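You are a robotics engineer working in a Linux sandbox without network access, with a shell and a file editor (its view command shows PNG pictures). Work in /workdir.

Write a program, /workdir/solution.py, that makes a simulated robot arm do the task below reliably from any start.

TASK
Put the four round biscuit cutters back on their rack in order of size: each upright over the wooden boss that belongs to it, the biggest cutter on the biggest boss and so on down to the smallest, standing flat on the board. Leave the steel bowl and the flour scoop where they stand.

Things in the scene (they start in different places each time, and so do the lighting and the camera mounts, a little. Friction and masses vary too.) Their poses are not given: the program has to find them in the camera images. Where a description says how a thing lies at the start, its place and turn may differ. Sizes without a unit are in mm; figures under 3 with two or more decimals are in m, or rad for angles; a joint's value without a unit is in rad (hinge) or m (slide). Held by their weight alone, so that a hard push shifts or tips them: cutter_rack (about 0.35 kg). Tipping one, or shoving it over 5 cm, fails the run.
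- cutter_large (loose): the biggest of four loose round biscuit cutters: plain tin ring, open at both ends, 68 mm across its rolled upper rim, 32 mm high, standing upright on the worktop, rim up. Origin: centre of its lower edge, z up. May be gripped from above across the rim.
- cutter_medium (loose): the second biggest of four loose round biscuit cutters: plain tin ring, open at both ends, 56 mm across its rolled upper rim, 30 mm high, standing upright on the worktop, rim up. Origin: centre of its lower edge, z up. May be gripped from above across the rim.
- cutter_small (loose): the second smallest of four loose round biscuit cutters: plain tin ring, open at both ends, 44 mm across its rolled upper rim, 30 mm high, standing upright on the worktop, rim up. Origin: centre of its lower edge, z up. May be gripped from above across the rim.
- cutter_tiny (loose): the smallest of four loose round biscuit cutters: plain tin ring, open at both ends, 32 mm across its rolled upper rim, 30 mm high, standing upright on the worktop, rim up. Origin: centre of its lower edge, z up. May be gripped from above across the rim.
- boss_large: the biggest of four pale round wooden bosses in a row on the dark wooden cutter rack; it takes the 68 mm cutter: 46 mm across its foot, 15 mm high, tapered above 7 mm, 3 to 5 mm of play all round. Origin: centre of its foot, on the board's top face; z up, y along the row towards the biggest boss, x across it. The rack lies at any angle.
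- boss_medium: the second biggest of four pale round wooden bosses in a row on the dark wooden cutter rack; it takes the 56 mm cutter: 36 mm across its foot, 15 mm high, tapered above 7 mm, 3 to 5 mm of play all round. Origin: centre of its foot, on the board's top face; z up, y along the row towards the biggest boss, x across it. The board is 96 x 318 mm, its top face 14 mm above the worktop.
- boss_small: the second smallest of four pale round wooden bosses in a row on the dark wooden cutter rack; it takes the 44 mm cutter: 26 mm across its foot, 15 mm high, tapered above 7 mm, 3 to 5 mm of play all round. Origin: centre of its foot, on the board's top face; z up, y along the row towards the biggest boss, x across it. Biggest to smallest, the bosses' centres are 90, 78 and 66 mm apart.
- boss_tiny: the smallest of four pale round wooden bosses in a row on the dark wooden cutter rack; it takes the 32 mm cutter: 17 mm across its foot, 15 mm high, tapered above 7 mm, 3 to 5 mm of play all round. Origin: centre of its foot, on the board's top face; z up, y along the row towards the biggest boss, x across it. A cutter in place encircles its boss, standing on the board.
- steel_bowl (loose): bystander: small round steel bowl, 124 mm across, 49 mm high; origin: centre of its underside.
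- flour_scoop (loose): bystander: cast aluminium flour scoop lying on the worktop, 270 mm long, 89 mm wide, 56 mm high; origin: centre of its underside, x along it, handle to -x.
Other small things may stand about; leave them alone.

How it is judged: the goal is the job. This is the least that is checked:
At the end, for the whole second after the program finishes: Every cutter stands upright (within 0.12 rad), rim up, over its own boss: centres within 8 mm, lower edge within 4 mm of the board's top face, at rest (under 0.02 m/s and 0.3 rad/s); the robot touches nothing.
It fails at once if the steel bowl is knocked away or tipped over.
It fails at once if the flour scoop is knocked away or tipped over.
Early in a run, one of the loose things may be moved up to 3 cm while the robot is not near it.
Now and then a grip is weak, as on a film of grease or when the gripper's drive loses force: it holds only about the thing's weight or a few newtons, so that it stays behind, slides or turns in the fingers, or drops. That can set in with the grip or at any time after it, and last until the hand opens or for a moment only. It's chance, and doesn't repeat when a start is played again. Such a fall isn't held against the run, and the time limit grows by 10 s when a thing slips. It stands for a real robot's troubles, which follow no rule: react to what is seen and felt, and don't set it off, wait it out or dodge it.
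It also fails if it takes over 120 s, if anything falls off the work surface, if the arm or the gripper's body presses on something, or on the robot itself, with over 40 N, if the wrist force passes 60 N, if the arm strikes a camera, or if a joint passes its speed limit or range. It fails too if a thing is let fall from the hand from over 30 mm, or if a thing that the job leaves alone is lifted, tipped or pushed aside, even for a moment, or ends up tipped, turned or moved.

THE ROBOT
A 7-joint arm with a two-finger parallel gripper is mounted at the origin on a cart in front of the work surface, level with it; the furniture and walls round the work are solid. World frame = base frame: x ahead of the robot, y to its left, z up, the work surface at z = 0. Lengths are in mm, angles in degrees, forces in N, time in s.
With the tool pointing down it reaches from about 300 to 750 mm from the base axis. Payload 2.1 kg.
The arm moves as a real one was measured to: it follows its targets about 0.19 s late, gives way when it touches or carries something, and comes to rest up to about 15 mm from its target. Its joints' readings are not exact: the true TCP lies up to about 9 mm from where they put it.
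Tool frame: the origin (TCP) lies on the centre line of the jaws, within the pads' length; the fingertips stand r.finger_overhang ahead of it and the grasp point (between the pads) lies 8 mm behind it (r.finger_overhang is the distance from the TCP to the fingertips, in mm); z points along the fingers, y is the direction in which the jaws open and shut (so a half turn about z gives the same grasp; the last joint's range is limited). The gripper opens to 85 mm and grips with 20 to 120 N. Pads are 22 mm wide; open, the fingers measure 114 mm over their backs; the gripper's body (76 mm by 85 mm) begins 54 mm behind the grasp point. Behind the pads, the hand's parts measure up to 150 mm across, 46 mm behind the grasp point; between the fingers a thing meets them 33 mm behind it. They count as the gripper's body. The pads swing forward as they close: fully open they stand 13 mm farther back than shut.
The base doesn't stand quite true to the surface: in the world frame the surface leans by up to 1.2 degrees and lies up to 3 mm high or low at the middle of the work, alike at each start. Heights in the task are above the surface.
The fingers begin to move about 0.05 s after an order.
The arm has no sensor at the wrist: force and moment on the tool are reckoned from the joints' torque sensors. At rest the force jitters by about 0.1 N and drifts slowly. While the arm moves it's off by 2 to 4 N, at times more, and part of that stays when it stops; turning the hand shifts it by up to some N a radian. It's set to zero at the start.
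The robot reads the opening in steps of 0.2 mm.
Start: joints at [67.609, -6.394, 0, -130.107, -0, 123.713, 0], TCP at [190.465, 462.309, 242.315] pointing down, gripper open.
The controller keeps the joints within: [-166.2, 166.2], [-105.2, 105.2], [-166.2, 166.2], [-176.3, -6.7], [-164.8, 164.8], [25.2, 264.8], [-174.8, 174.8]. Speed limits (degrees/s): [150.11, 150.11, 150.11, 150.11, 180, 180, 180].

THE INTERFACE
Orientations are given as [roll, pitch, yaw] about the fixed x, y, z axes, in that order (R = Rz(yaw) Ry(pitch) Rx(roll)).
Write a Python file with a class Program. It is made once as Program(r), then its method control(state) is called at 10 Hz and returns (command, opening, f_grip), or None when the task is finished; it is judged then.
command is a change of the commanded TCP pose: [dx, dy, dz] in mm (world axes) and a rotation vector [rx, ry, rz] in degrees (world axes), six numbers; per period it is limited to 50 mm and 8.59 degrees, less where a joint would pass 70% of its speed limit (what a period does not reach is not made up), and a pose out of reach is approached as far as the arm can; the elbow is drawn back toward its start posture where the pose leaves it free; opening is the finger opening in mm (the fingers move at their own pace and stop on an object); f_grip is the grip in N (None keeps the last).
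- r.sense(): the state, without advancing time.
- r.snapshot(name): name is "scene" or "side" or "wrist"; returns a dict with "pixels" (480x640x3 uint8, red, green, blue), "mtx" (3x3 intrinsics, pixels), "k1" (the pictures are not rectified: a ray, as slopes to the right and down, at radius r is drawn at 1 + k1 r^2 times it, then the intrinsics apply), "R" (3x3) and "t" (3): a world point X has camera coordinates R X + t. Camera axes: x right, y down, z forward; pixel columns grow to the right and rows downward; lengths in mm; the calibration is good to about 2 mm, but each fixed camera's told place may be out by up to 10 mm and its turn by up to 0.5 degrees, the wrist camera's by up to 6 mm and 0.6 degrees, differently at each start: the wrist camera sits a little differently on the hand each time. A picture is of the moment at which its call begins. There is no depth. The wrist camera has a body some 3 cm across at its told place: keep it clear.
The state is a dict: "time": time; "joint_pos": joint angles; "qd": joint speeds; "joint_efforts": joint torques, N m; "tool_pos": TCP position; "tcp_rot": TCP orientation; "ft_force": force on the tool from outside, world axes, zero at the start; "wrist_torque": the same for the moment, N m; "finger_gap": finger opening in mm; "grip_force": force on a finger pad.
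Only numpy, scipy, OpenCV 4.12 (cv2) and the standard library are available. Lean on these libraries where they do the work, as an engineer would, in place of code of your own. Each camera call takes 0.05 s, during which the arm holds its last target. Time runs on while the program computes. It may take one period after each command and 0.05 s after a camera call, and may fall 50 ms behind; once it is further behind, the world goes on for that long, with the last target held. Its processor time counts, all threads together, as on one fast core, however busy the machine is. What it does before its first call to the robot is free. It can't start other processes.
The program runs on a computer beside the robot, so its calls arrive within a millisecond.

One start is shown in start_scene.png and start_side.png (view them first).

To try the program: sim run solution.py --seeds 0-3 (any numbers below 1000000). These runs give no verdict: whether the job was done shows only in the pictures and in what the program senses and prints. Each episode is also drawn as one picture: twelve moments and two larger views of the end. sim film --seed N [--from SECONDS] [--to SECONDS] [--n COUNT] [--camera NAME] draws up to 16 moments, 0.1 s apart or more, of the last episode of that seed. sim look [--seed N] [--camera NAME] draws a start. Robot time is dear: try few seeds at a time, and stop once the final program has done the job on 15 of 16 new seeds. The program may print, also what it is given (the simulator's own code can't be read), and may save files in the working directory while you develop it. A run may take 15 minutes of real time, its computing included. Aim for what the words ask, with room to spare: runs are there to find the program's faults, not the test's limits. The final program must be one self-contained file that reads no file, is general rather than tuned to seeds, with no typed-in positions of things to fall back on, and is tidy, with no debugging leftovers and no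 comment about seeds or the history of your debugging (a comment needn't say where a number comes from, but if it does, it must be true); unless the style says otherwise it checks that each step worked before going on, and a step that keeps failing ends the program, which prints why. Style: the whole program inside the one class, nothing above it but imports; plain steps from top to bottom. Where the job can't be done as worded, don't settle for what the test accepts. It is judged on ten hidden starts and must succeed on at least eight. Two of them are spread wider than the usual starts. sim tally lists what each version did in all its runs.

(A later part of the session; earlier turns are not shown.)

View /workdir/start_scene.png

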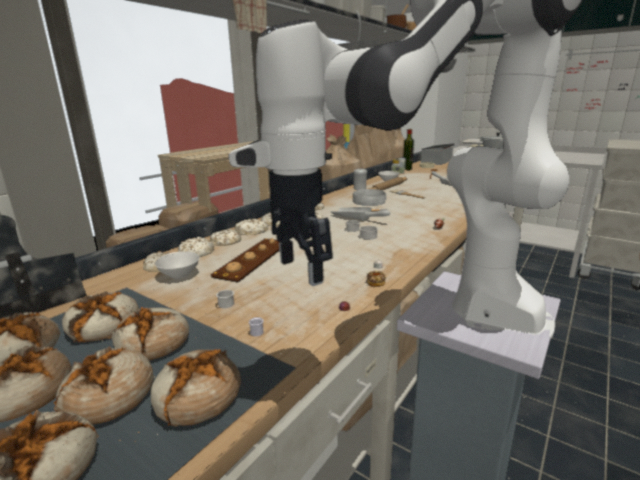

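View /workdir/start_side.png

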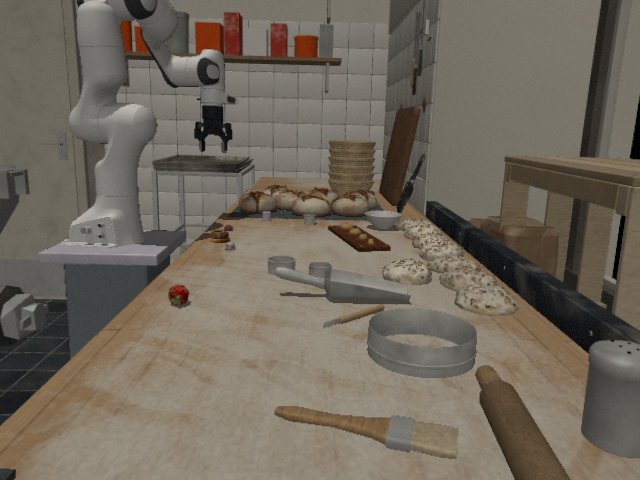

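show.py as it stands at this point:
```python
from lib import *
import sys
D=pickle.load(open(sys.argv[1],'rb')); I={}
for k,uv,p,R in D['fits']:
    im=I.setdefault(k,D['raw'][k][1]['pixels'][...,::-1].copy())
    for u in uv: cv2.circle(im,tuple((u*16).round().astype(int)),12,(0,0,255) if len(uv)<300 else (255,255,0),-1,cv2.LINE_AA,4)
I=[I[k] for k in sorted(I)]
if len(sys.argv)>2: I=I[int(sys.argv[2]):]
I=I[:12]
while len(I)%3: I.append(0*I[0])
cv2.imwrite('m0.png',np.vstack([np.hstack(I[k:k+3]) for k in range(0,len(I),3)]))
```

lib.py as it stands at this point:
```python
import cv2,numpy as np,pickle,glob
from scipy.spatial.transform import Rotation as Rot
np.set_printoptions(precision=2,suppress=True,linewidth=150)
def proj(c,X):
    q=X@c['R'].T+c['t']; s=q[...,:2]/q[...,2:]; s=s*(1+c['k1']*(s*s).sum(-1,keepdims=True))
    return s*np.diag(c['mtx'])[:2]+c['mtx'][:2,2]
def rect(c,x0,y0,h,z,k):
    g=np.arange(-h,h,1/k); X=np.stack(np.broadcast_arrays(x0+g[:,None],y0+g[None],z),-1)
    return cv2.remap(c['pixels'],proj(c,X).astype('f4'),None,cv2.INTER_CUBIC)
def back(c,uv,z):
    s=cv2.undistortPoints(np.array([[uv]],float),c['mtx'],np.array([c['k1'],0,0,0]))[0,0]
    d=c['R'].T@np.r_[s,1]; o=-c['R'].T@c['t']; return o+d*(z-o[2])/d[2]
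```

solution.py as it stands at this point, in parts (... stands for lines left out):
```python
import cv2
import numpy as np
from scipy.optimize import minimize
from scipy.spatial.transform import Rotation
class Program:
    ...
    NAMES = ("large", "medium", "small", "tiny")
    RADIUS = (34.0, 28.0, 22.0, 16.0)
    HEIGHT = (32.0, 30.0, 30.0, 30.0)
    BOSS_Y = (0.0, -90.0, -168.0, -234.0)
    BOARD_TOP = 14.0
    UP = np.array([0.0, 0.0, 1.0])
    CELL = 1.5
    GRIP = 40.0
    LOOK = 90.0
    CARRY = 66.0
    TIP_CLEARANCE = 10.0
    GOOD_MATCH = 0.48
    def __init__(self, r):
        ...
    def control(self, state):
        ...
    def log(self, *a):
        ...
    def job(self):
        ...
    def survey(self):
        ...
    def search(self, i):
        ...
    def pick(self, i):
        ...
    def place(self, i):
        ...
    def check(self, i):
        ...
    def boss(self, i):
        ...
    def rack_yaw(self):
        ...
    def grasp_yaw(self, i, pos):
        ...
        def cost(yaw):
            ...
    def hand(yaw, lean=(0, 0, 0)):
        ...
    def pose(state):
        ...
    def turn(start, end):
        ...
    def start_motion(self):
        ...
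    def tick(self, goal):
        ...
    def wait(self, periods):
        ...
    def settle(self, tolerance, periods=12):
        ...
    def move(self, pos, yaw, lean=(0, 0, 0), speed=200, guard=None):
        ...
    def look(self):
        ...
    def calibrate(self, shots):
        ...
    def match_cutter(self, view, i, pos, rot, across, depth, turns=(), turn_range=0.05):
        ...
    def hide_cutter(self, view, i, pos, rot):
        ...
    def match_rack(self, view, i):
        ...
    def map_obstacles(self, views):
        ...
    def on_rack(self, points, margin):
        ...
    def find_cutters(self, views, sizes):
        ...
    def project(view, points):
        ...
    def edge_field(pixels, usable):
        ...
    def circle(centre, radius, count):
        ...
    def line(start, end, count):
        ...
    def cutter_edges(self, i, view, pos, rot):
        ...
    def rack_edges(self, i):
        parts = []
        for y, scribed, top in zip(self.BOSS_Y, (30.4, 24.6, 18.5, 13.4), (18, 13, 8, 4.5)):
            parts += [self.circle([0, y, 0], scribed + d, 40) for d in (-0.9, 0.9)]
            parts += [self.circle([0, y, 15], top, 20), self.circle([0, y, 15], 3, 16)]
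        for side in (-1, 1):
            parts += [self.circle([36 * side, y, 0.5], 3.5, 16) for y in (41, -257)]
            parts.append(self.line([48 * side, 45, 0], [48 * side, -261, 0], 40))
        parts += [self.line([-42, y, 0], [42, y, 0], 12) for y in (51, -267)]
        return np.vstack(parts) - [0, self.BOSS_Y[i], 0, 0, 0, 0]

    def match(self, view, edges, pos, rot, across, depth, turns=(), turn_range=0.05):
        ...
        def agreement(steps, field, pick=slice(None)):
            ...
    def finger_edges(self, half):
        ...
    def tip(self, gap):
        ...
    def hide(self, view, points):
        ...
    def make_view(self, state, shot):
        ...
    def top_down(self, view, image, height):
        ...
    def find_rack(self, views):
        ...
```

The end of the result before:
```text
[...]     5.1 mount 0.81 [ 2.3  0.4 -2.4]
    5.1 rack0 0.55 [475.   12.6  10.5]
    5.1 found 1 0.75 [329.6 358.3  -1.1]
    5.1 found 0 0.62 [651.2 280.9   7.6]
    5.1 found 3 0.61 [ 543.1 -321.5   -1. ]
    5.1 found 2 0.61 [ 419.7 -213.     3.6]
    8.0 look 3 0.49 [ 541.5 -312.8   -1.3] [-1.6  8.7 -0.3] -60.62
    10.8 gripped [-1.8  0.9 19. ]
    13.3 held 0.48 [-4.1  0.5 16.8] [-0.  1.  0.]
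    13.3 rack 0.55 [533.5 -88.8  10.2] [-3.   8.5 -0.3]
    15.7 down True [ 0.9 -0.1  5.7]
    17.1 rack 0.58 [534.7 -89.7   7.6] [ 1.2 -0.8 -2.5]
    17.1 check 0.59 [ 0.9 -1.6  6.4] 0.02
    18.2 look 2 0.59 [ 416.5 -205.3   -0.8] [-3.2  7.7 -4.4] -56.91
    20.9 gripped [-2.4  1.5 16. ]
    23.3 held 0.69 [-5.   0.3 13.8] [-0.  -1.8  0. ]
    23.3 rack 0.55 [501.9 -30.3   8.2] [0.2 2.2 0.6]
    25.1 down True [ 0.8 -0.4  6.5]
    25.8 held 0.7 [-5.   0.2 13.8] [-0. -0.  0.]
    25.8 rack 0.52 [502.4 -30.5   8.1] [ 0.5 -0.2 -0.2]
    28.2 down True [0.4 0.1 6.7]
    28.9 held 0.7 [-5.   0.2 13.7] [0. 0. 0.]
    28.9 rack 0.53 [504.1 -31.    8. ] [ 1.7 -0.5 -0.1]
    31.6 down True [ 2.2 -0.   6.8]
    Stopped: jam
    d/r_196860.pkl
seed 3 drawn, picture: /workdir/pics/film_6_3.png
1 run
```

```bash
cd /workdir; python3 show.py d/r_196860.pkl; cat > tr.py <<'E'
from lib import *
import sys
D=pickle.load(open(sys.argv[1],'rb'))
for s,p,t,o,h in D['tr']:
    if float(sys.argv[2])<=s['time']<=float(sys.argv[3]): print('%.2f'%s['time'],p[:4].round(1),(s['tool_pos']-p[:3]).round(1),s['tcp_rot'][:2].round(1),t[:3].round(1),s['ft_force'].round(1),o,round(s['finger_gap'],1),round(s['grip_force']),h)
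E
python3 tr.py d/r_196860.pkl 7 17.2
```

View /workdir/m0.png

```text
7.01 [ 477.5 -359.6  250.7  -26.9] [-39.1 -21.1  97.4] [179.7   0. ] [-0.  0.  0.] [-1.2 -2.4  0.4] 85.0 85.1 0 None
7.11 [ 490.6 -352.   218.4  -33.7] [-38.9 -20.9 100.2] [179.7   0.1] [-0.  0.  0.] [-0.8 -2.5  0. ] 85.0 85.1 0 None
7.21 [ 503.8 -344.3  186.   -40.4] [-37.9 -19.4  97.3] [179.6   0.3] [-0.  0.  0.] [ 0.8 -1.  -0.9] 85.0 85.1 0 None
7.31 [ 516.9 -336.7  153.7  -47.2] [-37.3 -18.   93.4] [179.5   0.5] [-0.  0.  0.] [-0.7 -1.7 -2.5] 85.0 85.1 0 None
7.41 [ 530.  -329.1  121.4  -53.9] [-37.8 -17.1  91.2] [179.3   0.6] [-0.  0.  0.] [-0.2 -1.6 -1.7] 85.0 85.1 0 None
7.51 [ 538.8 -324.1   99.8  -58.4] [-34.5 -14.2  80.1] [179.2   0.6] [-0.  0.  0.] [-0.2 -1.6 -1.3] 85.0 85.1 0 None
7.61 [ 543.1 -321.5   89.   -60.6] [-27.3  -9.1  59.5] [179.2   0.5] [-0.  0.  0.] [-0.6 -2.1 -0.7] 85.0 85.1 0 None
7.71 [ 543.1 -321.5   89.   -60.6] [-18.5  -1.5  29.7] [179.1   0.5] [-0.  0.  0.] [-0.5 -1.8 -1.8] 85.0 85.1 0 None
7.81 [ 543.1 -321.5   89.   -60.6] [-12.8   3.9   6.4] [178.8   0.5] [-0.  0.  0.] [ 0.1 -2.4 -2.6] 85.0 85.1 0 None
7.91 [ 543.1 -321.5   89.   -60.6] [-9.4  6.2 -6.4] [178.4   0.5] [-0.  0.  0.] [-0.4 -2.4 -2.5] 85.0 85.1 0 None
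8.01 [ 543.  -320.8   85.6  -60.6] [-7.   5.5 -5.7] [178.5   0.5] [ 1.8 -1.6  2.3] [-0.9 -1.5 -1.7] 54.0 85.1 0 None
8.16 [ 542.7 -319.3   78.8  -60.6] [-3.8  0.4  3.9] [179.    0.2] [ 2.8 -2.2  3.9] [-0.8 -2.1 -2.3] 54.0 79.5 0 None
8.26 [ 542.3 -317.2   68.5  -60.6] [-2.4 -3.6 15.1] [179.3   0.2] [ 3.6 -2.4  5.2] [-1.  -2.1 -1.8] 54.0 65.8 0 None
8.36 [ 541.9 -315.    58.2  -60.6] [-1.3 -5.8 24.8] [179.7   0.3] [ 2.9 -1.9  4.2] [-0.8 -2.4 -1.2] 54.0 54.2 0 None
8.46 [ 541.7 -313.5   51.3  -60.6] [ 0.6 -6.2 29.7] [-180.     0.3] [ 2.3 -1.5  3.4] [-1.6 -2.3 -0.7] 54.0 54.0 0 None
8.56 [ 541.5 -312.8   47.9  -60.6] [ 1.6 -4.8 27.1] [-179.7    0.3] [ 1.9 -1.2  2.7] [-0.3 -2.1 -0.8] 54.0 54.0 0 None
8.66 [ 541.5 -312.8   47.9  -60.6] [ 1.3 -1.9 17.6] [-179.7    0.4] [ 1.5 -1.   2.1] [-0.5 -1.8 -0.6] 54.0 54.0 0 None
8.76 [ 541.5 -312.8   47.9  -60.6] [0.6 0.7 8.2] [-179.8    0.5] [ 1.4 -1.3  1. ] [-0.8 -1.4 -1.4] 54.0 54.0 0 None
8.86 [ 541.5 -312.8   47.9  -60.6] [0.  2.  1.9] [-179.9    0.6] [ 1.4 -1.8  0.5] [-0.6 -1.9 -1.9] 54.0 54.0 0 None
8.96 [ 541.5 -312.8   47.9  -60.6] [ 0.   2.  -0.4] [-180.     0.6] [ 1.4 -2.3  0.6] [-0.6 -1.6 -1.2] 54.0 54.0 0 None
9.06 [ 541.5 -312.8   41.9  -60.6] [0.3 1.2 5.4] [180.    0.4] [ 1.3 -2.7  0.7] [-0.7 -1.1 -1.1] 54.0 54.0 0 None
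9.16 [ 541.5 -312.8   35.9  -60.6] [ 0.5  0.2 11.3] [180.    0.3] [ 1.2 -2.7  0.9] [-1.2 -1.7 -1. ] 54.0 54.0 0 None
9.26 [ 541.5 -312.8   29.9  -60.6] [ 0.6 -0.4 16.6] [-180.     0.1] [ 1.  -2.6  1.3] [-1.4 -1.9 -0.2] 54.0 54.0 0 None
9.36 [ 541.5 -312.8   23.9  -60.6] [ 0.3 -0.5 19.9] [-179.9    0. ] [ 0.9 -2.5  0.8] [-1.6 -1.7 -0.8] 54.0 54.0 0 None
9.46 [ 541.5 -312.8   17.9  -60.6] [-0.3 -0.3 21. ] [-179.9   -0. ] [ 1.  -2.4  0. ] [-1.1 -2.  -0.7] 54.0 54.0 0 None
9.56 [ 541.5 -312.8   17.9  -60.6] [-0.8  0.  14.7] [-180.    -0.1] [ 1.2 -2.4 -0.6] [-0.1 -2.6 -0.2] 54.0 54.0 0 None
9.66 [ 541.5 -312.8   17.9  -60.6] [-1.3  0.4  7.7] [180.   -0.1] [ 1.5 -2.5 -1. ] [-0.4 -1.8 -0.6] 54.0 54.0 0 None
9.76 [ 541.5 -312.8   17.9  -60.6] [-2.   0.8  1.6] [179.9  -0. ] [ 2.  -2.7 -1.4] [-0.7 -2.5 -0.4] 54.0 54.0 0 None
9.86 [ 541.5 -312.8   17.9  -60.6] [-2.4  1.1 -1.7] [179.8   0. ] [ 2.6 -2.9 -1. ] [-1.  -2.  -1.5] 54.0 54.0 0 None
9.96 [ 541.5 -312.8   17.9  -60.6] [-2.4  1.2 -2.4] [179.8   0. ] [ 3.2 -3.3 -0.4] [-0.8 -2.  -0.2] 54.0 54.0 0 None
10.06 [ 541.5 -312.8   17.9  -60.6] [-2.2  1.1 -2.5] [179.9  -0. ] [ 3.8 -3.5  0.2] [-0.8 -1.8 -0.4] 54.0 54.0 0 None
10.16 [ 541.5 -312.8   17.9  -60.6] [-2.   1.  -2.5] [179.9  -0. ] [ 4.3 -3.8  0.9] [-0.7 -1.9 -0.3] 54.0 54.0 0 None
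10.26 [ 541.5 -312.8   17.9  -60.6] [-1.5  0.7 -2.2] [180.  -0.] [ 4.7 -3.9  1.4] [-0.9 -2.7 -0.9] 54.0 54.0 0 None
10.36 [ 541.5 -312.8   17.9  -60.6] [-0.8  0.3 -1.7] [-180.    -0.1] [ 4.9 -4.   1.9] [-1.3 -2.5 -1.3] 0.0 54.0 0 None
10.46 [ 541.5 -312.8   17.9  -60.6] [-0.1 -0.2 -1.2] [-179.9   -0.2] [ 4.9 -4.   2.2] [-2.4 -1.9 -1.4] 0.0 48.0 0 None
10.56 [ 541.5 -312.8   17.9  -60.6] [ 0.6 -0.5 -0.8] [-179.9   -0.2] [ 4.7 -3.9  2.4] [-1.6 -1.5 -1.4] 0.0 33.3 0 None
10.66 [ 541.5 -312.8   17.9  -60.6] [ 1.5 -1.1 -0.1] [-179.9   -0.3] [ 4.4 -3.6  2.4] [-1.1 -1.8 -1.8] 0.0 28.2 39 None
10.76 [ 541.5 -312.8   22.4  -60.6] [ 1.5 -1.  -4.6] [-179.8   -0.3] [ 4.  -3.3  2.4] [-1.1 -2.  -2.3] 0.0 28.2 39 3
10.86 [ 541.5 -312.8   31.3  -60.6] [  1.5  -0.9 -13.7] [-179.8   -0.3] [ 3.6 -3.1  2.5] [-1.1 -2.  -1.9] 0.0 28.2 39 3
10.96 [ 541.5 -312.8   44.8  -60.6] [  1.7  -1.  -27.1] [-179.9   -0.3] [ 3.2 -2.9  2.5] [-1.4 -1.7 -2.3] 0.0 28.2 39 3
11.06 [ 541.5 -312.8   58.2  -60.6] [  2.9  -1.9 -38.9] [-179.8   -0.5] [ 2.6 -2.3  2. ] [-1.4 -2.  -2.1] 0.0 28.2 39 3
11.16 [ 541.5 -312.8   71.7  -60.6] [  5.   -3.1 -46.7] [-179.7   -0.8] [ 2.  -1.8  1.6] [-0.9 -2.1 -3.2] 0.0 28.2 39 3
11.26 [ 541.5 -312.8   80.7  -60.6] [  6.4  -3.6 -45.2] [-179.6   -0.9] [ 1.6 -1.5  1.3] [-1.4 -1.7 -3.9] 0.0 28.2 39 3
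11.36 [ 541.5 -312.8   85.2  -60.6] [  7.2  -3.6 -35.7] [-179.5   -0.9] [ 1.3 -1.2  1. ] [-1.4 -1.8 -1.9] 0.0 28.2 39 3
11.46 [ 541.4 -304.9   85.   -60.6] [  8.  -11.5 -21.1] [-179.4   -0.9] [ 1.  -0.9  0.8] [-0.7 -1.9 -2.4] 0.0 28.2 39 3
11.56 [ 541.1 -289.    84.8  -60.6] [  8.6 -27.2  -9.3] [-179.4   -0.9] [-1.  -0.1  2.1] [-0.8 -2.4 -1.5] 0.0 28.2 39 3
11.66 [ 540.6 -265.3   84.3  -60.7] [  9.5 -49.1  -2.9] [-179.3   -0.9] [-0.8 -0.1  1.7] [-0.8 -3.2 -1.3] 0.0 28.2 39 3
11.76 [ 540.1 -241.5   83.9  -60.7] [  9.5 -65.1  -2.2] [-179.3   -0.6] [-0.6 -0.1  1.4] [-0.5 -4.3 -1.1] 0.0 28.2 39 3
11.86 [ 539.7 -217.7   83.5  -60.7] [  8.1 -72.9  -4.5] [-179.6    0.1] [-0.5 -0.   1.1] [-0.8 -3.2 -2.2] 0.0 28.2 39 3
11.96 [ 539.2 -194.    83.1  -60.7] [  7.3 -73.6  -6.5] [-179.9    0.9] [-0.4 -0.   0.9] [-0.5 -3.3 -1.9] 0.0 28.2 39 3
12.06 [ 538.7 -170.2   82.7  -60.7] [  8.3 -70.9  -7.2] [179.9   1.2] [-0.3 -0.   0.7] [-0.5 -3.6 -2. ] 0.0 28.2 39 3
12.16 [ 538.3 -146.4   82.3  -60.7] [  9.4 -67.7  -7. ] [179.8   1.3] [-0.3 -0.   0.6] [-0.1 -2.7 -1.9] 0.0 28.2 39 3
12.26 [ 537.8 -122.7   81.9  -60.8] [  9.5 -65.6  -6.6] [179.7   1.3] [-0.2 -0.   0.4] [-0.4 -3.2 -0.5] 0.0 28.2 39 3
12.36 [ 537.5 -106.8   81.6  -60.8] [  8.7 -56.9  -6.4] [179.6   1.3] [-0.2 -0.   0.4] [-1.5 -2.9 -1.3] 0.0 28.2 39 3
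12.46 [537.3 -98.9  81.5 -60.8] [  7.5 -41.1  -6.4] [179.6   1.3] [-0.1 -0.   0.3] [-0.8 -2.4 -2.6] 0.0 28.2 39 3
12.56 [537.3 -98.9  79.7 -60.8] [  6.  -19.6  -4.9] [179.5   1.3] [-0.1 -0.   0.2] [ 0.2 -1.5 -1.9] 0.0 28.2 39 3
12.66 [537.3 -98.9  76.2 -60.8] [ 4.6 -3.7 -1.3] [179.5   1.3] [-0.1 -0.   0.2] [-1.3 -2.2 -1.8] 0.0 28.2 39 3
12.76 [537.3 -98.9  70.8 -60.8] [3.3 3.7 3.8] [179.5   1.2] [-0.9 -0.9  1.9] [-1.  -1.8 -1.4] 0.0 28.2 39 3
12.86 [537.3 -98.9  67.3 -60.8] [2.3 4.5 6.3] [179.5   1.2] [-1.5 -2.1  3.4] [-1.2 -1.8 -1. ] 0.0 28.2 39 3
12.96 [537.3 -98.9  65.5 -60.8] [1.3 3.7 6.3] [179.6   1. ] [-1.8 -3.   4.5] [-0.1 -2.  -1.9] 0.0 28.2 39 3
13.06 [537.3 -98.9  65.5 -60.8] [0.  2.6 4.3] [179.7   0.7] [-1.8 -3.6  4.8] [-0.7 -1.2 -1.6] 0.0 28.2 39 3
13.16 [537.3 -98.9  65.5 -60.8] [-1.1  1.4  2.6] [179.8   0.5] [-1.5 -4.   4.6] [-0.7 -1.7 -1.6] 0.0 28.2 39 3
13.26 [537.2 -98.1  63.4 -60.8] [-1.6 -0.4  3.6] [179.9   0.3] [-1.1 -4.1  4.2] [-0.9 -2.3 -1.7] 0.0 28.2 39 3
13.41 [536.8 -96.7  59.3 -60.8] [-1.2 -2.9  7.3] [180.    0.1] [-0.7 -3.9  3.9] [-0.3 -1.5 -2.1] 0.0 28.2 39 3
13.51 [536.4 -94.4  53.1 -60.8] [-0.6 -5.3 13.3] [-179.9   -0. ] [-0.3 -3.7  3.7] [-0.2 -1.2 -1.4] 0.0 28.2 39 3
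13.61 [536.  -92.9  49.  -60.8] [-0.7 -6.8 16.5] [-179.9   -0.1] [ 0.2 -3.3  3.2] [ 0.1 -1.6 -2.2] 0.0 28.2 39 3
13.71 [535.9 -92.2  46.9 -60.8] [-1.5 -7.  16. ] [-179.8   -0.2] [ 0.8 -2.6  2.3] [-0.3 -2.  -1.1] 0.0 28.2 39 3
13.81 [535.9 -92.2  46.9 -60.8] [-2.3 -5.4 11.6] [-179.9   -0.2] [ 1.5 -1.8  0.9] [-0.8 -2.1 -0.3] 0.0 28.2 39 3
13.91 [535.9 -92.2  46.9 -60.8] [-2.8 -3.2  6.6] [-179.9   -0.1] [ 2.2 -1.2 -0.2] [-1.1 -2.1 -1.4] 0.0 28.2 39 3
14.01 [535.9 -92.2  46.9 -60.8] [-3.  -1.3  2.5] [-180.    -0.1] [ 3.  -0.9 -0.8] [-0.2 -1.9 -1.2] 0.0 28.2 39 3
14.11 [535.9 -92.2  46.9 -60.8] [-3.2 -0.1 -0. ] [180.  -0.] [ 3.8 -0.9 -0.8] [-0.9 -1.5 -1.5] 0.0 28.2 39 3
14.21 [535.9 -92.2  46.9 -60.8] [-3.2  0.6 -1.1] [179.9  -0. ] [ 4.6 -1.  -0.5] [-0.7 -1.5 -1. ] 0.0 28.2 39 3
14.31 [535.9 -92.2  46.9 -60.8] [-3.1  0.8 -1.3] [180.  -0.] [ 5.4 -1.2 -0.2] [-0.8 -1.7 -1.4] 0.0 28.2 39 3
14.41 [535.9 -92.2  46.9 -60.8] [-3.   0.9 -1.2] [180.  -0.] [ 6.1 -1.4  0.1] [-0.7 -2.  -1.5] 0.0 28.2 39 3
14.51 [535.9 -92.2  46.9 -60.8] [-2.5  0.8 -1. ] [-180.    -0.1] [ 6.7 -1.6  0.4] [-1.3 -1.4 -1.6] 0.0 28.2 39 3
14.61 [535.9 -92.2  46.9 -60.8] [-1.8  0.6 -0.5] [-179.9   -0.1] [ 7.2 -1.8  0.5] [-2.  -1.5 -1.9] 0.0 28.2 39 3
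14.71 [535.9 -92.2  46.9 -60.8] [-0.9  0.5  0.1] [-179.9   -0.2] [ 7.4 -1.9  0.5] [-2.3 -1.2 -2.3] 0.0 28.2 39 3
14.81 [535.9 -92.2  44.2 -60.8] [-0.2  0.4  3.3] [-179.8   -0.2] [ 7.4 -2.   0.3] [-2.  -2.  -2.3] 0.0 28.2 39 3
14.91 [535.9 -92.2  41.4 -60.8] [0.4 0.3 6.2] [-179.8   -0.2] [ 7.3 -2.1  0.2] [-2.1 -1.8 -1.9] 0.0 28.2 39 3
15.01 [535.9 -92.2  38.7 -60.8] [0.5 0.2 8.3] [-179.8   -0.2] [ 7.2 -2.1  0.1] [-2.1 -2.1 -1.8] 0.0 28.2 39 3
15.11 [535.9 -92.2  35.9 -60.8] [0.1 0.3 9.2] [-179.9   -0.1] [ 7.2 -2.2 -0.1] [-1.  -2.7 -1.4] 0.0 28.2 39 3
15.21 [535.9 -92.2  33.2 -60.8] [-0.6  0.3  9.3] [179.9   0. ] [ 7.3 -2.3 -0.3] [-1.1 -2.3 -0.3] 0.0 28.2 39 3
15.31 [535.9 -92.2  30.4 -60.8] [-0.9  0.2  9. ] [179.8   0.1] [ 7.6 -2.4 -0.5] [-1.2 -1.5 -0.8] 0.0 28.2 39 3
15.41 [535.9 -92.2  27.7 -60.8] [-0.9  0.1  8.5] [179.8   0.1] [ 7.8 -2.4 -0.6] [-0.3 -2.6 -1.2] 0.0 28.2 39 3
15.51 [535.9 -92.2  24.9 -60.8] [-0.7 -0.1  8.1] [179.8   0.1] [ 8.  -2.3 -0.6] [ 0.1 -2.1 -1.8] 0.0 28.2 39 3
15.61 [535.9 -92.2  24.9 -60.8] [ 0.3 -0.2  7.8] [179.9   0. ] [ 7.9 -2.3 -1.1] [-2.1 -1.7  3.5] 0.0 28.2 40 3
15.71 [535.9 -92.2  32.6 -60.8] [ 0.9 -0.1  0. ] [-180.   -0.] [ 7.6 -2.3 -1.1] [-1.1 -1.6  4.2] 48.0 28.2 40 None
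15.81 [535.9 -92.2  32.6 -60.8] [ 1.3  0.1 -0.4] [-179.9   -0.1] [ 7.3 -2.3 -1. ] [ 0.6 -2.4  0.4] 48.0 34.2 0 None
15.91 [535.9 -92.2  32.6 -60.8] [ 0.7  0.  -2. ] [180.  -0.] [ 7.2 -2.3 -0.5] [-0.3 -2.4 -0.7] 48.0 47.4 0 None
16.01 [535.9 -92.2  32.6 -60.8] [ 0.7 -0.3 -2.1] [180.  -0.] [ 7.  -2.2  0. ] [-0.1 -2.6 -0.5] 48.0 48.0 0 None
16.11 [535.7 -92.   37.1 -60.8] [ 1.3 -0.7 -6.3] [-180.    -0.1] [ 6.7 -2.1  0.5] [-0.6 -2.6 -1. ] 48.0 48.0 0 None
16.21 [535.4 -91.5  46.1 -60.8] [  1.9  -1.3 -15.1] [-180.    -0.1] [ 6.3 -2.   0.9] [-0.8 -2.6 -0.8] 48.0 48.0 0 None
16.31 [534.9 -90.9  59.6 -60.8] [  3.1  -2.  -28.2] [-179.9   -0.1] [ 5.1 -1.6  0.7] [-0.9 -2.6 -0.8] 48.0 48.0 0 None
16.41 [534.4 -90.2  73.2 -60.8] [  5.6  -2.8 -39.8] [-179.7   -0.3] [ 4.1 -1.2  0.6] [-1.6 -2.7 -1.6] 48.0 48.0 0 None
16.51 [534.  -89.5  86.7 -60.8] [  8.4  -3.5 -47.7] [-179.4   -0.6] [ 3.2 -1.   0.4] [-1.3 -2.  -1.9] 48.0 48.0 0 None
16.61 [533.6 -89.1  95.7 -60.8] [  9.6  -3.9 -46.4] [-179.4   -0.7] [ 2.6 -0.8  0.4] [-0.9 -1.6 -2.5] 48.0 48.0 0 None
16.71 [533.5 -88.8 100.2 -60.8] [ 10.1  -3.9 -37. ] [-179.4   -0.7] [ 2.1 -0.6  0.3] [ 0.1 -2.8 -2. ] 48.0 48.0 0 None
16.81 [533.5 -88.8 100.2 -60.8] [ 10.1  -3.6 -22.2] [-179.4   -0.8] [ 1.7 -0.5  0.2] [-1.  -2.6 -2.5] 85.0 48.0 0 None
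16.91 [533.5 -88.8 100.2 -60.8] [ 10.   -3.4 -10.3] [-179.4   -0.8] [ 1.3 -0.4  0.2] [-1.4 -1.1  0.3] 85.0 53.8 0 None
17.01 [533.5 -88.8 100.2 -60.8] [ 9.7 -3.2 -3.6] [-179.3   -0.9] [-1.1  0.4  1.1] [-0.3 -1.5 -0.9] 85.0 68.3 0 None
17.11 [525.9 -97.1  99.7 -60.5] [16.6  5.2 -1.9] [-179.4   -0.8] [-3.4  1.2  1.7] [ 0.4 -2.  -0.6] 85.0 81.6 0 None
```

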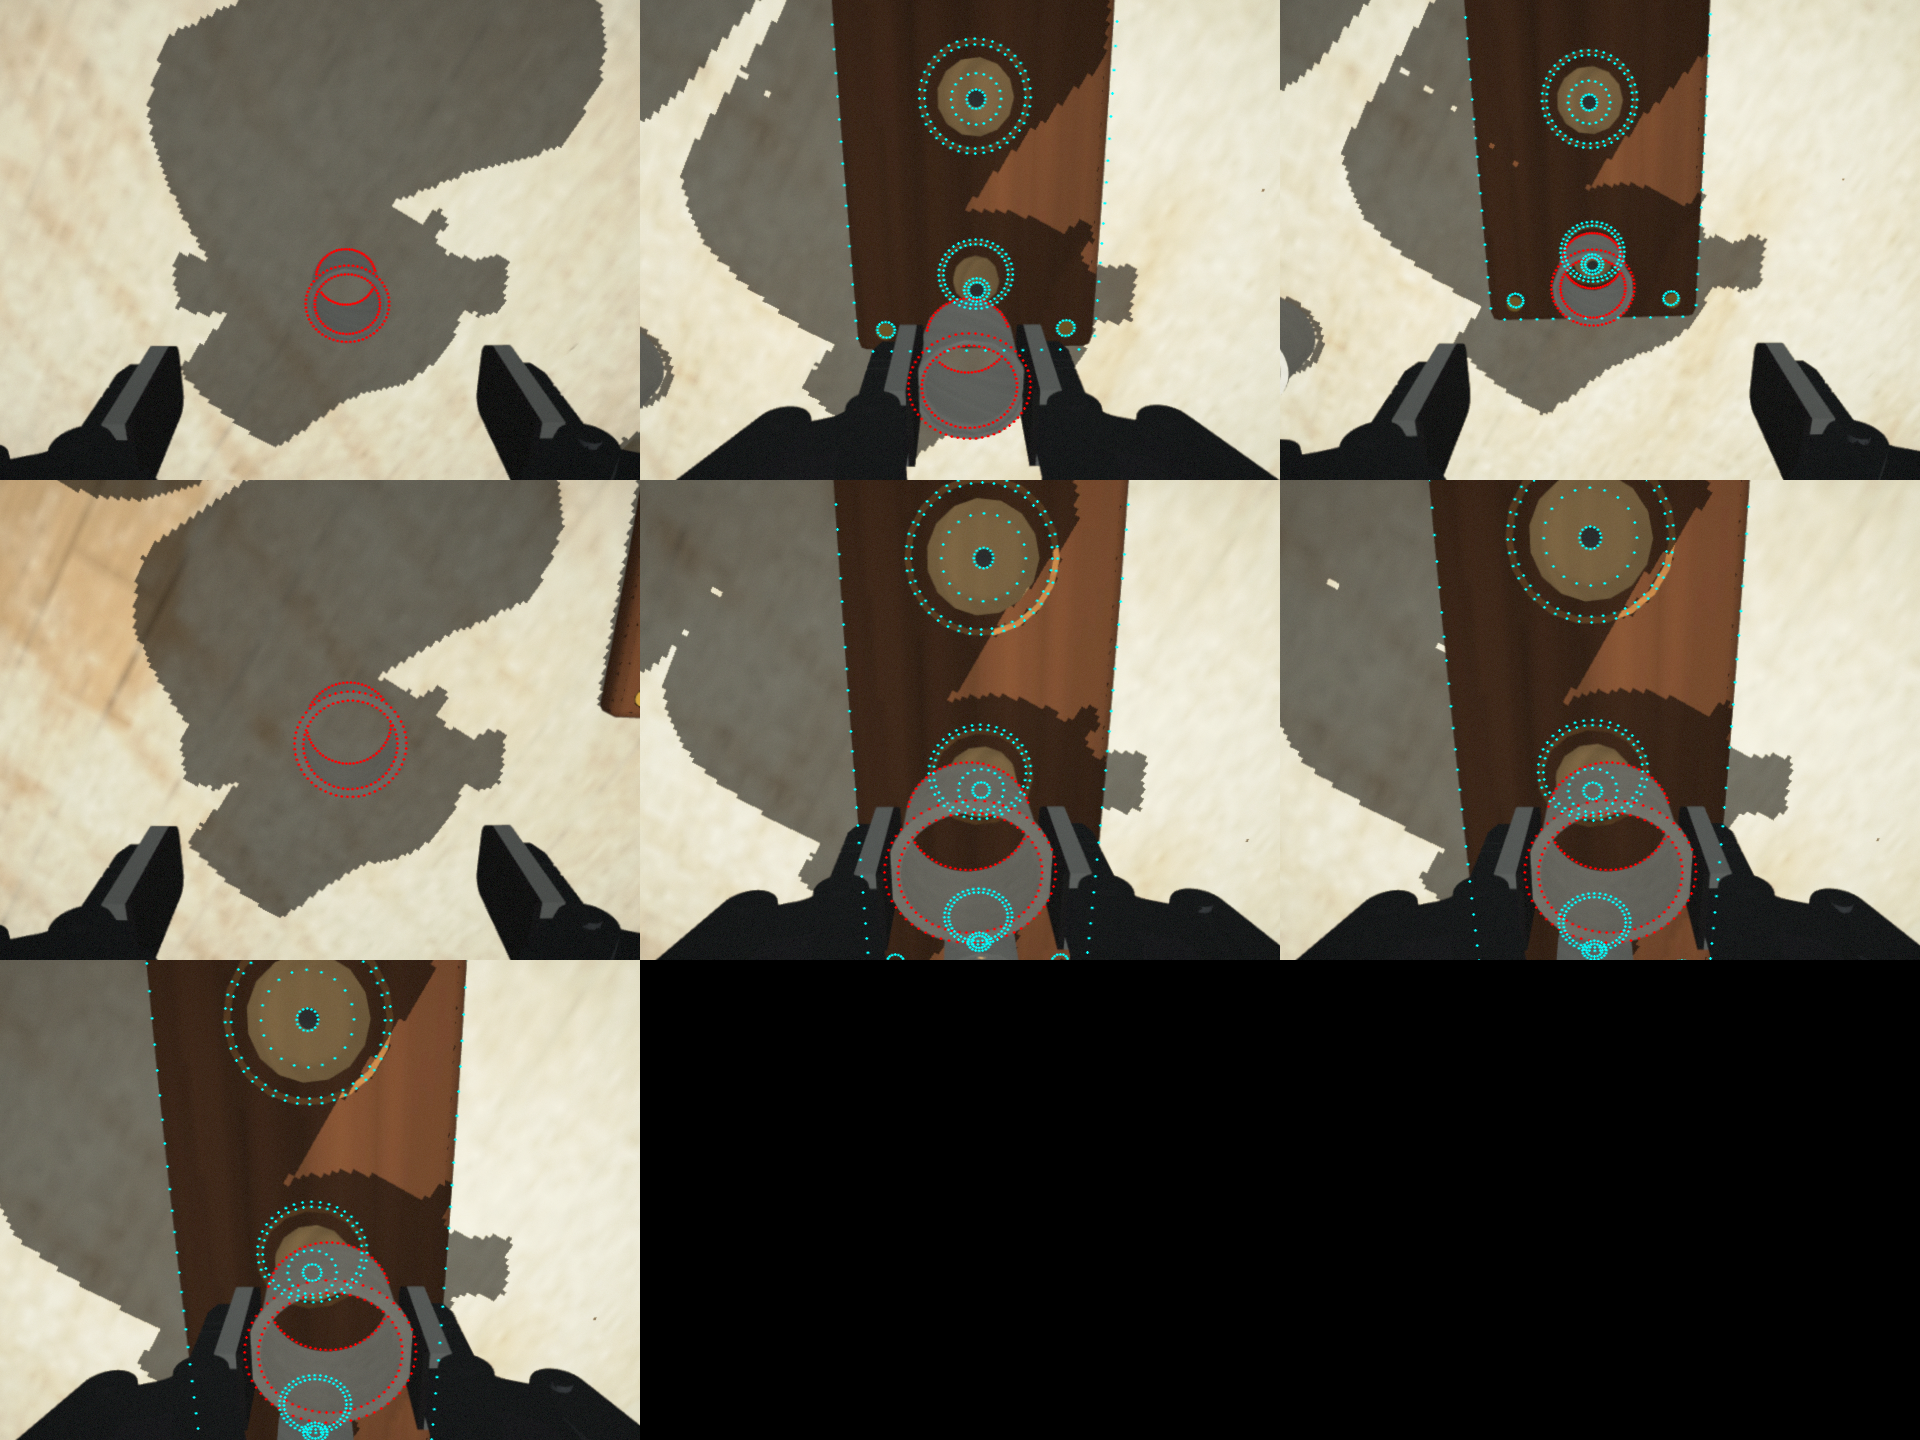

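```bash
cd /workdir; cat > t4.py <<'E'
from lib import *
from solution import Program
class r: finger_overhang=11
P=Program(r); D=pickle.load(open('d/r_196860.pkl','rb')); P.mount=D['mount']
o=[]
for k,uv,p,R in D['fits']:
    v=P.make_view(*D['raw'][k])
    if len(uv)>300 and k in(8,9,11):
        g=np.arange(-60,60,.2); X=p+np.stack(np.broadcast_arrays(g[None],g[:,None]+40,0.),-1)@R.T
        im=cv2.remap(v['pixels'],P.project(v,X),None,cv2.INTER_CUBIC)[...,::-1]
        im=(255*(im/255.)**.55).astype('u1')
        i=3 if k<10 else 2
        for e in P.rack_edges(i):
            if e[2]<1: cv2.circle(im,(round((e[0]+60)*5),round((e[1]+20)*5)),1,(255,255,0),-1)
        o.append(im)
    if len(uv)<300 and k in (8,9,11):
        im=cv2.resize(v['pixels'][...,::-1],None,fx=3,fy=3,interpolation=cv2.INTER_CUBIC)
        for u in uv: cv2.circle(im,tuple((u*3+1).round().astype(int)),1,(0,0,255),-1)
        c=np.minimum((uv.mean(0)*3).astype(int),[1600,1140]); o.append(im[c[1]-300:c[1]+300,c[0]-300:c[0]+300])
cv2.imwrite('m0.png',np.vstack([np.hstack(o[::2]),np.hstack(o[1::2])]))
E
python3 t4.py; sim film --seed 3 --from 24 --to 25.5 --n 4 --camera side
```

View /workdir/m0.png

View /workdir/pics/film_6_3.png

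```text
picture: /workdir/pics/part_0_3.png
```

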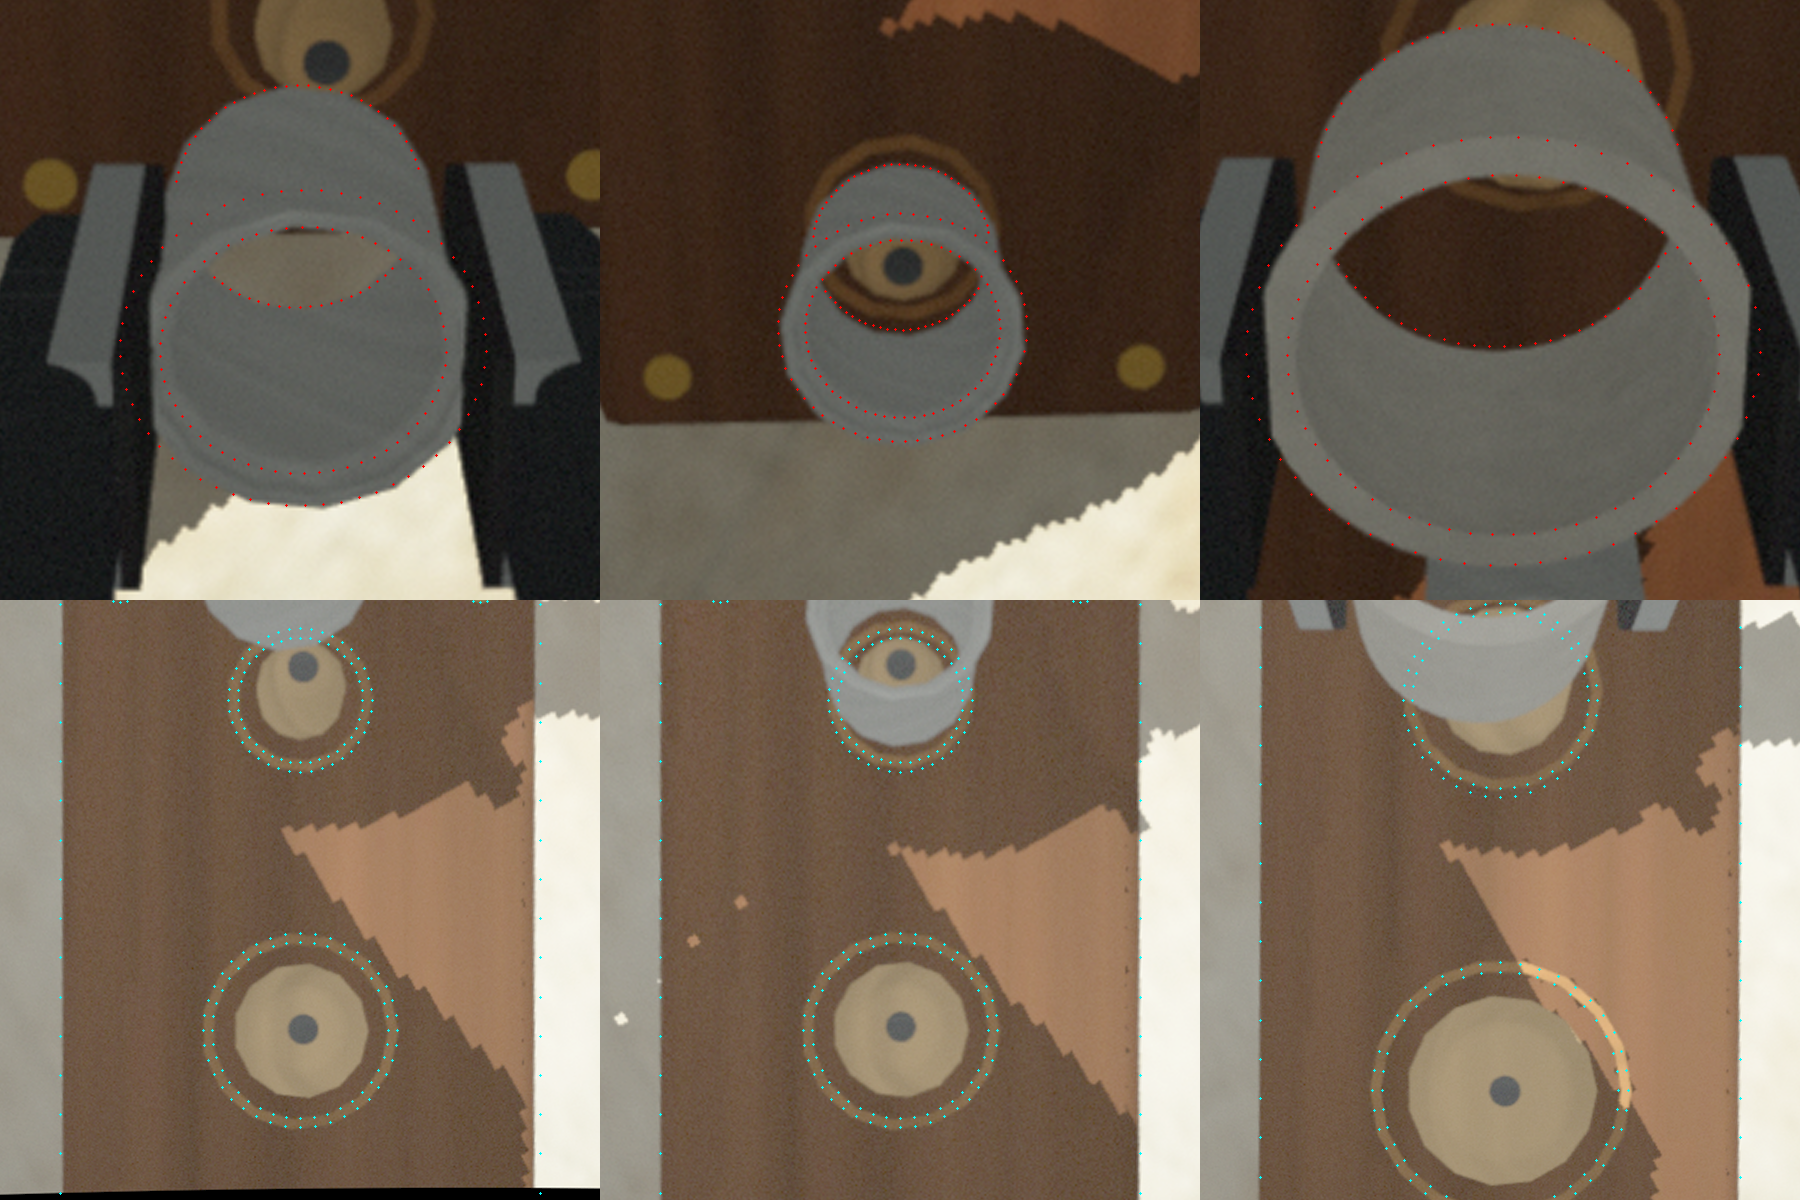

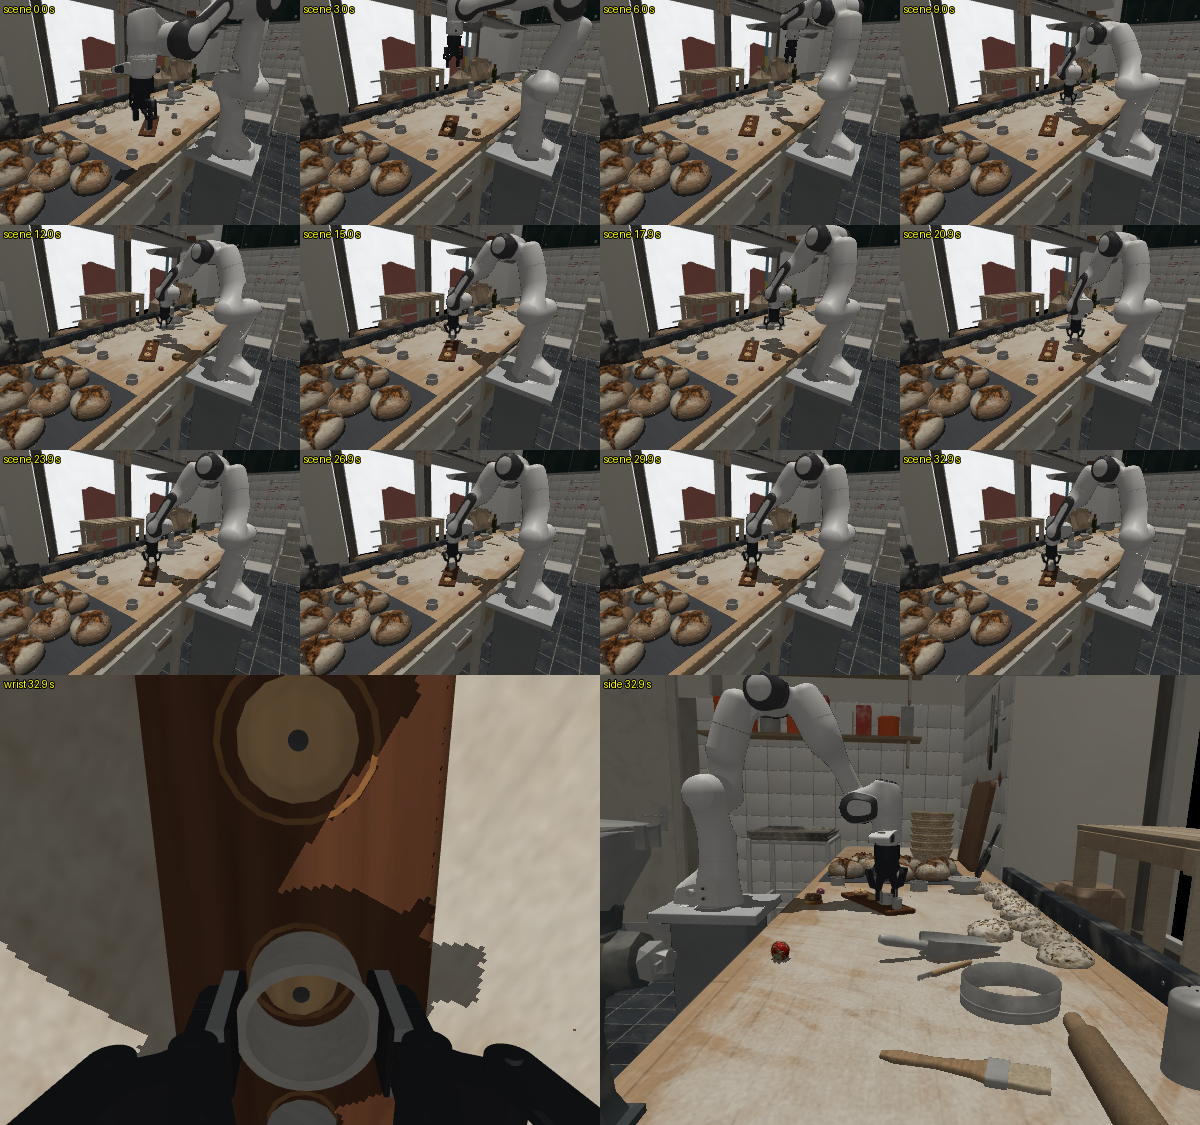

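```bash
cd /workdir; python3 - <<'E'
s=open('solution.py').read()
s=s.replace("self.line([48 * side, 45, 0], [48 * side, -261, 0], 40)","self.line([48 * side, 45, -2.5], [48 * side, -261, -2.5], 40)").replace("self.line([-42, y, 0], [42, y, 0], 12)","self.line([-42, y, -2], [42, y, -2], 12)")
open('solution.py','w').write(s)
E
cat > ex3.py <<'E'

W=Program
class Program(W):
    def job(s):
        s.start_motion(); yield from s.survey()
        i=2; pos,rot=s.cutters[i]; az=np.degrees(np.arctan2(pos[1],pos[0]))
        for yaw,h,dx in [(az-90,90,0),(az+90,90,0),(az,160,0),(az,60,70),(az,50,0)]:
            yield from s.move(pos+s.hand(yaw)@[dx,0,-h],yaw); yield from s.settle(1.5)
            v=s.look(); sc,p,_=s.match_cutter(v,i,pos,rot,25,18); s.log('view',yaw-az,h,dx,sc,p)
        yield from s.pick(i)
        yaw=s.rack_yaw(); hand=s.hand(yaw)
        b=(s.boss(0)*.45+s.boss(1)*.55)
        yield from s.move(b+70*s.UP,yaw); yield from s.settle(1.5)
        v=s.look(); sc,p,R=s.match_cutter(v,i,v['pos']+v['rot']@s.in_hand[0],np.eye(3),8,10); s.log('held',sc,v['rot'].T@(p-v['pos'])); s.in_hand=v['rot'].T@(p-v['pos']),s.in_hand[1]
        s.hide_cutter(v,i,p,R); s.match_rack(v,1)
        b=(s.boss(0)*.47+s.boss(1)*.53)
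        for b in [b,s.boss(i)]:
            over=b-hand@s.in_hand[0]
            yield from s.move(over+30*s.UP,yaw); yield from s.move(over+20*s.UP,yaw); yield from s.settle(1)
            t=yield from s.move(over-6*s.UP,yaw,speed=15,guard=6); s.log('touch',t,s.state['tool_pos']-over, s.state['tool_pos']); s.look()
            if b[0]!=s.boss(i)[0]: yield from s.move(over+30*s.UP,yaw)
        s.held=None; s.opening=60; yield from s.wait(4)
        yield from s.move(s.boss(i)+90*s.UP,yaw); yield from s.check(i)
        for y2 in (yaw+90,yaw-90,yaw):
            yield from s.move(s.boss(i)+90*s.UP,y2); yield from s.settle(1.5); yield from s.check(i)
        s.opening=0
        b=(s.boss(0)*.47+s.boss(1)*.53)
        yield from s.move(b+80*s.UP,yaw); yield from s.move(b+30*s.UP,yaw); yield from s.settle(1)
        t=yield from s.move(b+3*s.UP,yaw,speed=15,guard=6); s.log('tips',t,s.state['tool_pos']-b, s.state['tool_pos'])
E
cat solution.py wrap.py ex3.py > dev.py; sim run dev.py --seeds 0
```

```text
seed 0: ran (45.02 s, 1.82 s of it while the program computed)
  peaks (forces smoothed over 0.04 s; joint_speed as a share of its limit): {'wrist_N': 13.8, 'joint_speed': 0.43}
  printed:
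    5.1 mount 0.8 [ 6.  -1.3 -1.5]
    5.1 rack0 0.61 [ 559.1 -105.2   15.9]
    5.1 found 0 0.72 [552.4 288.8   4.3]
    5.1 found 3 0.69 [393.9 241.6   3.8]
    5.1 found 1 0.59 [ 496.  -386.9    3.5]
    5.1 found 2 0.57 [ 585.5 -339.1    1. ]
    9.4 view -90.0 90 0 0.57 [ 582.8 -331.    -2.6]
    12.1 view 90.0 90 0 0.56 [ 582.8 -332.6   -5.6]
    13.9 view 0.0 160 0 0.49 [ 580.9 -334.    -4.4]
    16.0 view 0.0 60 70 0.55 [ 581.  -331.2   -5.3]
    17.9 view 0.0 50 0 0.48 [ 581.4 -330.4   -4.4]
    19.6 look 2 0.57 [ 583.  -330.8   -2.6] [-2.5  8.3 -3.6] -120.08
    22.4 gripped [-0.   1.8 17.4]
    25.4 held 0.68 [-3.4  0.2 16. ]
    25.4 rack 0.3 [ 566.9 -110.2    7. ] [ 6.  12.9 -8.8]
    28.7 touch True [ 2.4  1.3 13.3] [ 574.4 -154.3   36.4]
    32.2 touch True [-0.8  1.6 12.9] [558.5 -34.4  35.9]
    33.6 rack 0.18 [558.5 -29.1   8.1] [-0.1  3.6  1.1]
    33.6 check 0.38 [-6.2 -1.5  8.5] 0.02
    35.6 rack 0.17 [556.4 -28.7  12.3] [-2.2  3.9  5.3]
    35.6 check 0.34 [-2.7  2.8  5.8] 0.08
    38.6 rack 0.14 [562.7 -34.9  13.9] [ 4.1 -2.3  6.9]
    38.6 check 0.21 [-16.6  -1.5 -10.8] 0.03
    40.6 rack 0.17 [558.6 -29.1   8.9] [0.  3.5 1.8]
    40.6 check 0.37 [-6.9 -1.6  9.3] 0.03
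    43.7 tips True [ 1.2  0.5 30.7] [ 572.6 -151.8   37.7]
    d/r_199138.pkl
seed 0 drawn, picture: /workdir/pics/film_7_0.png
1 run
```

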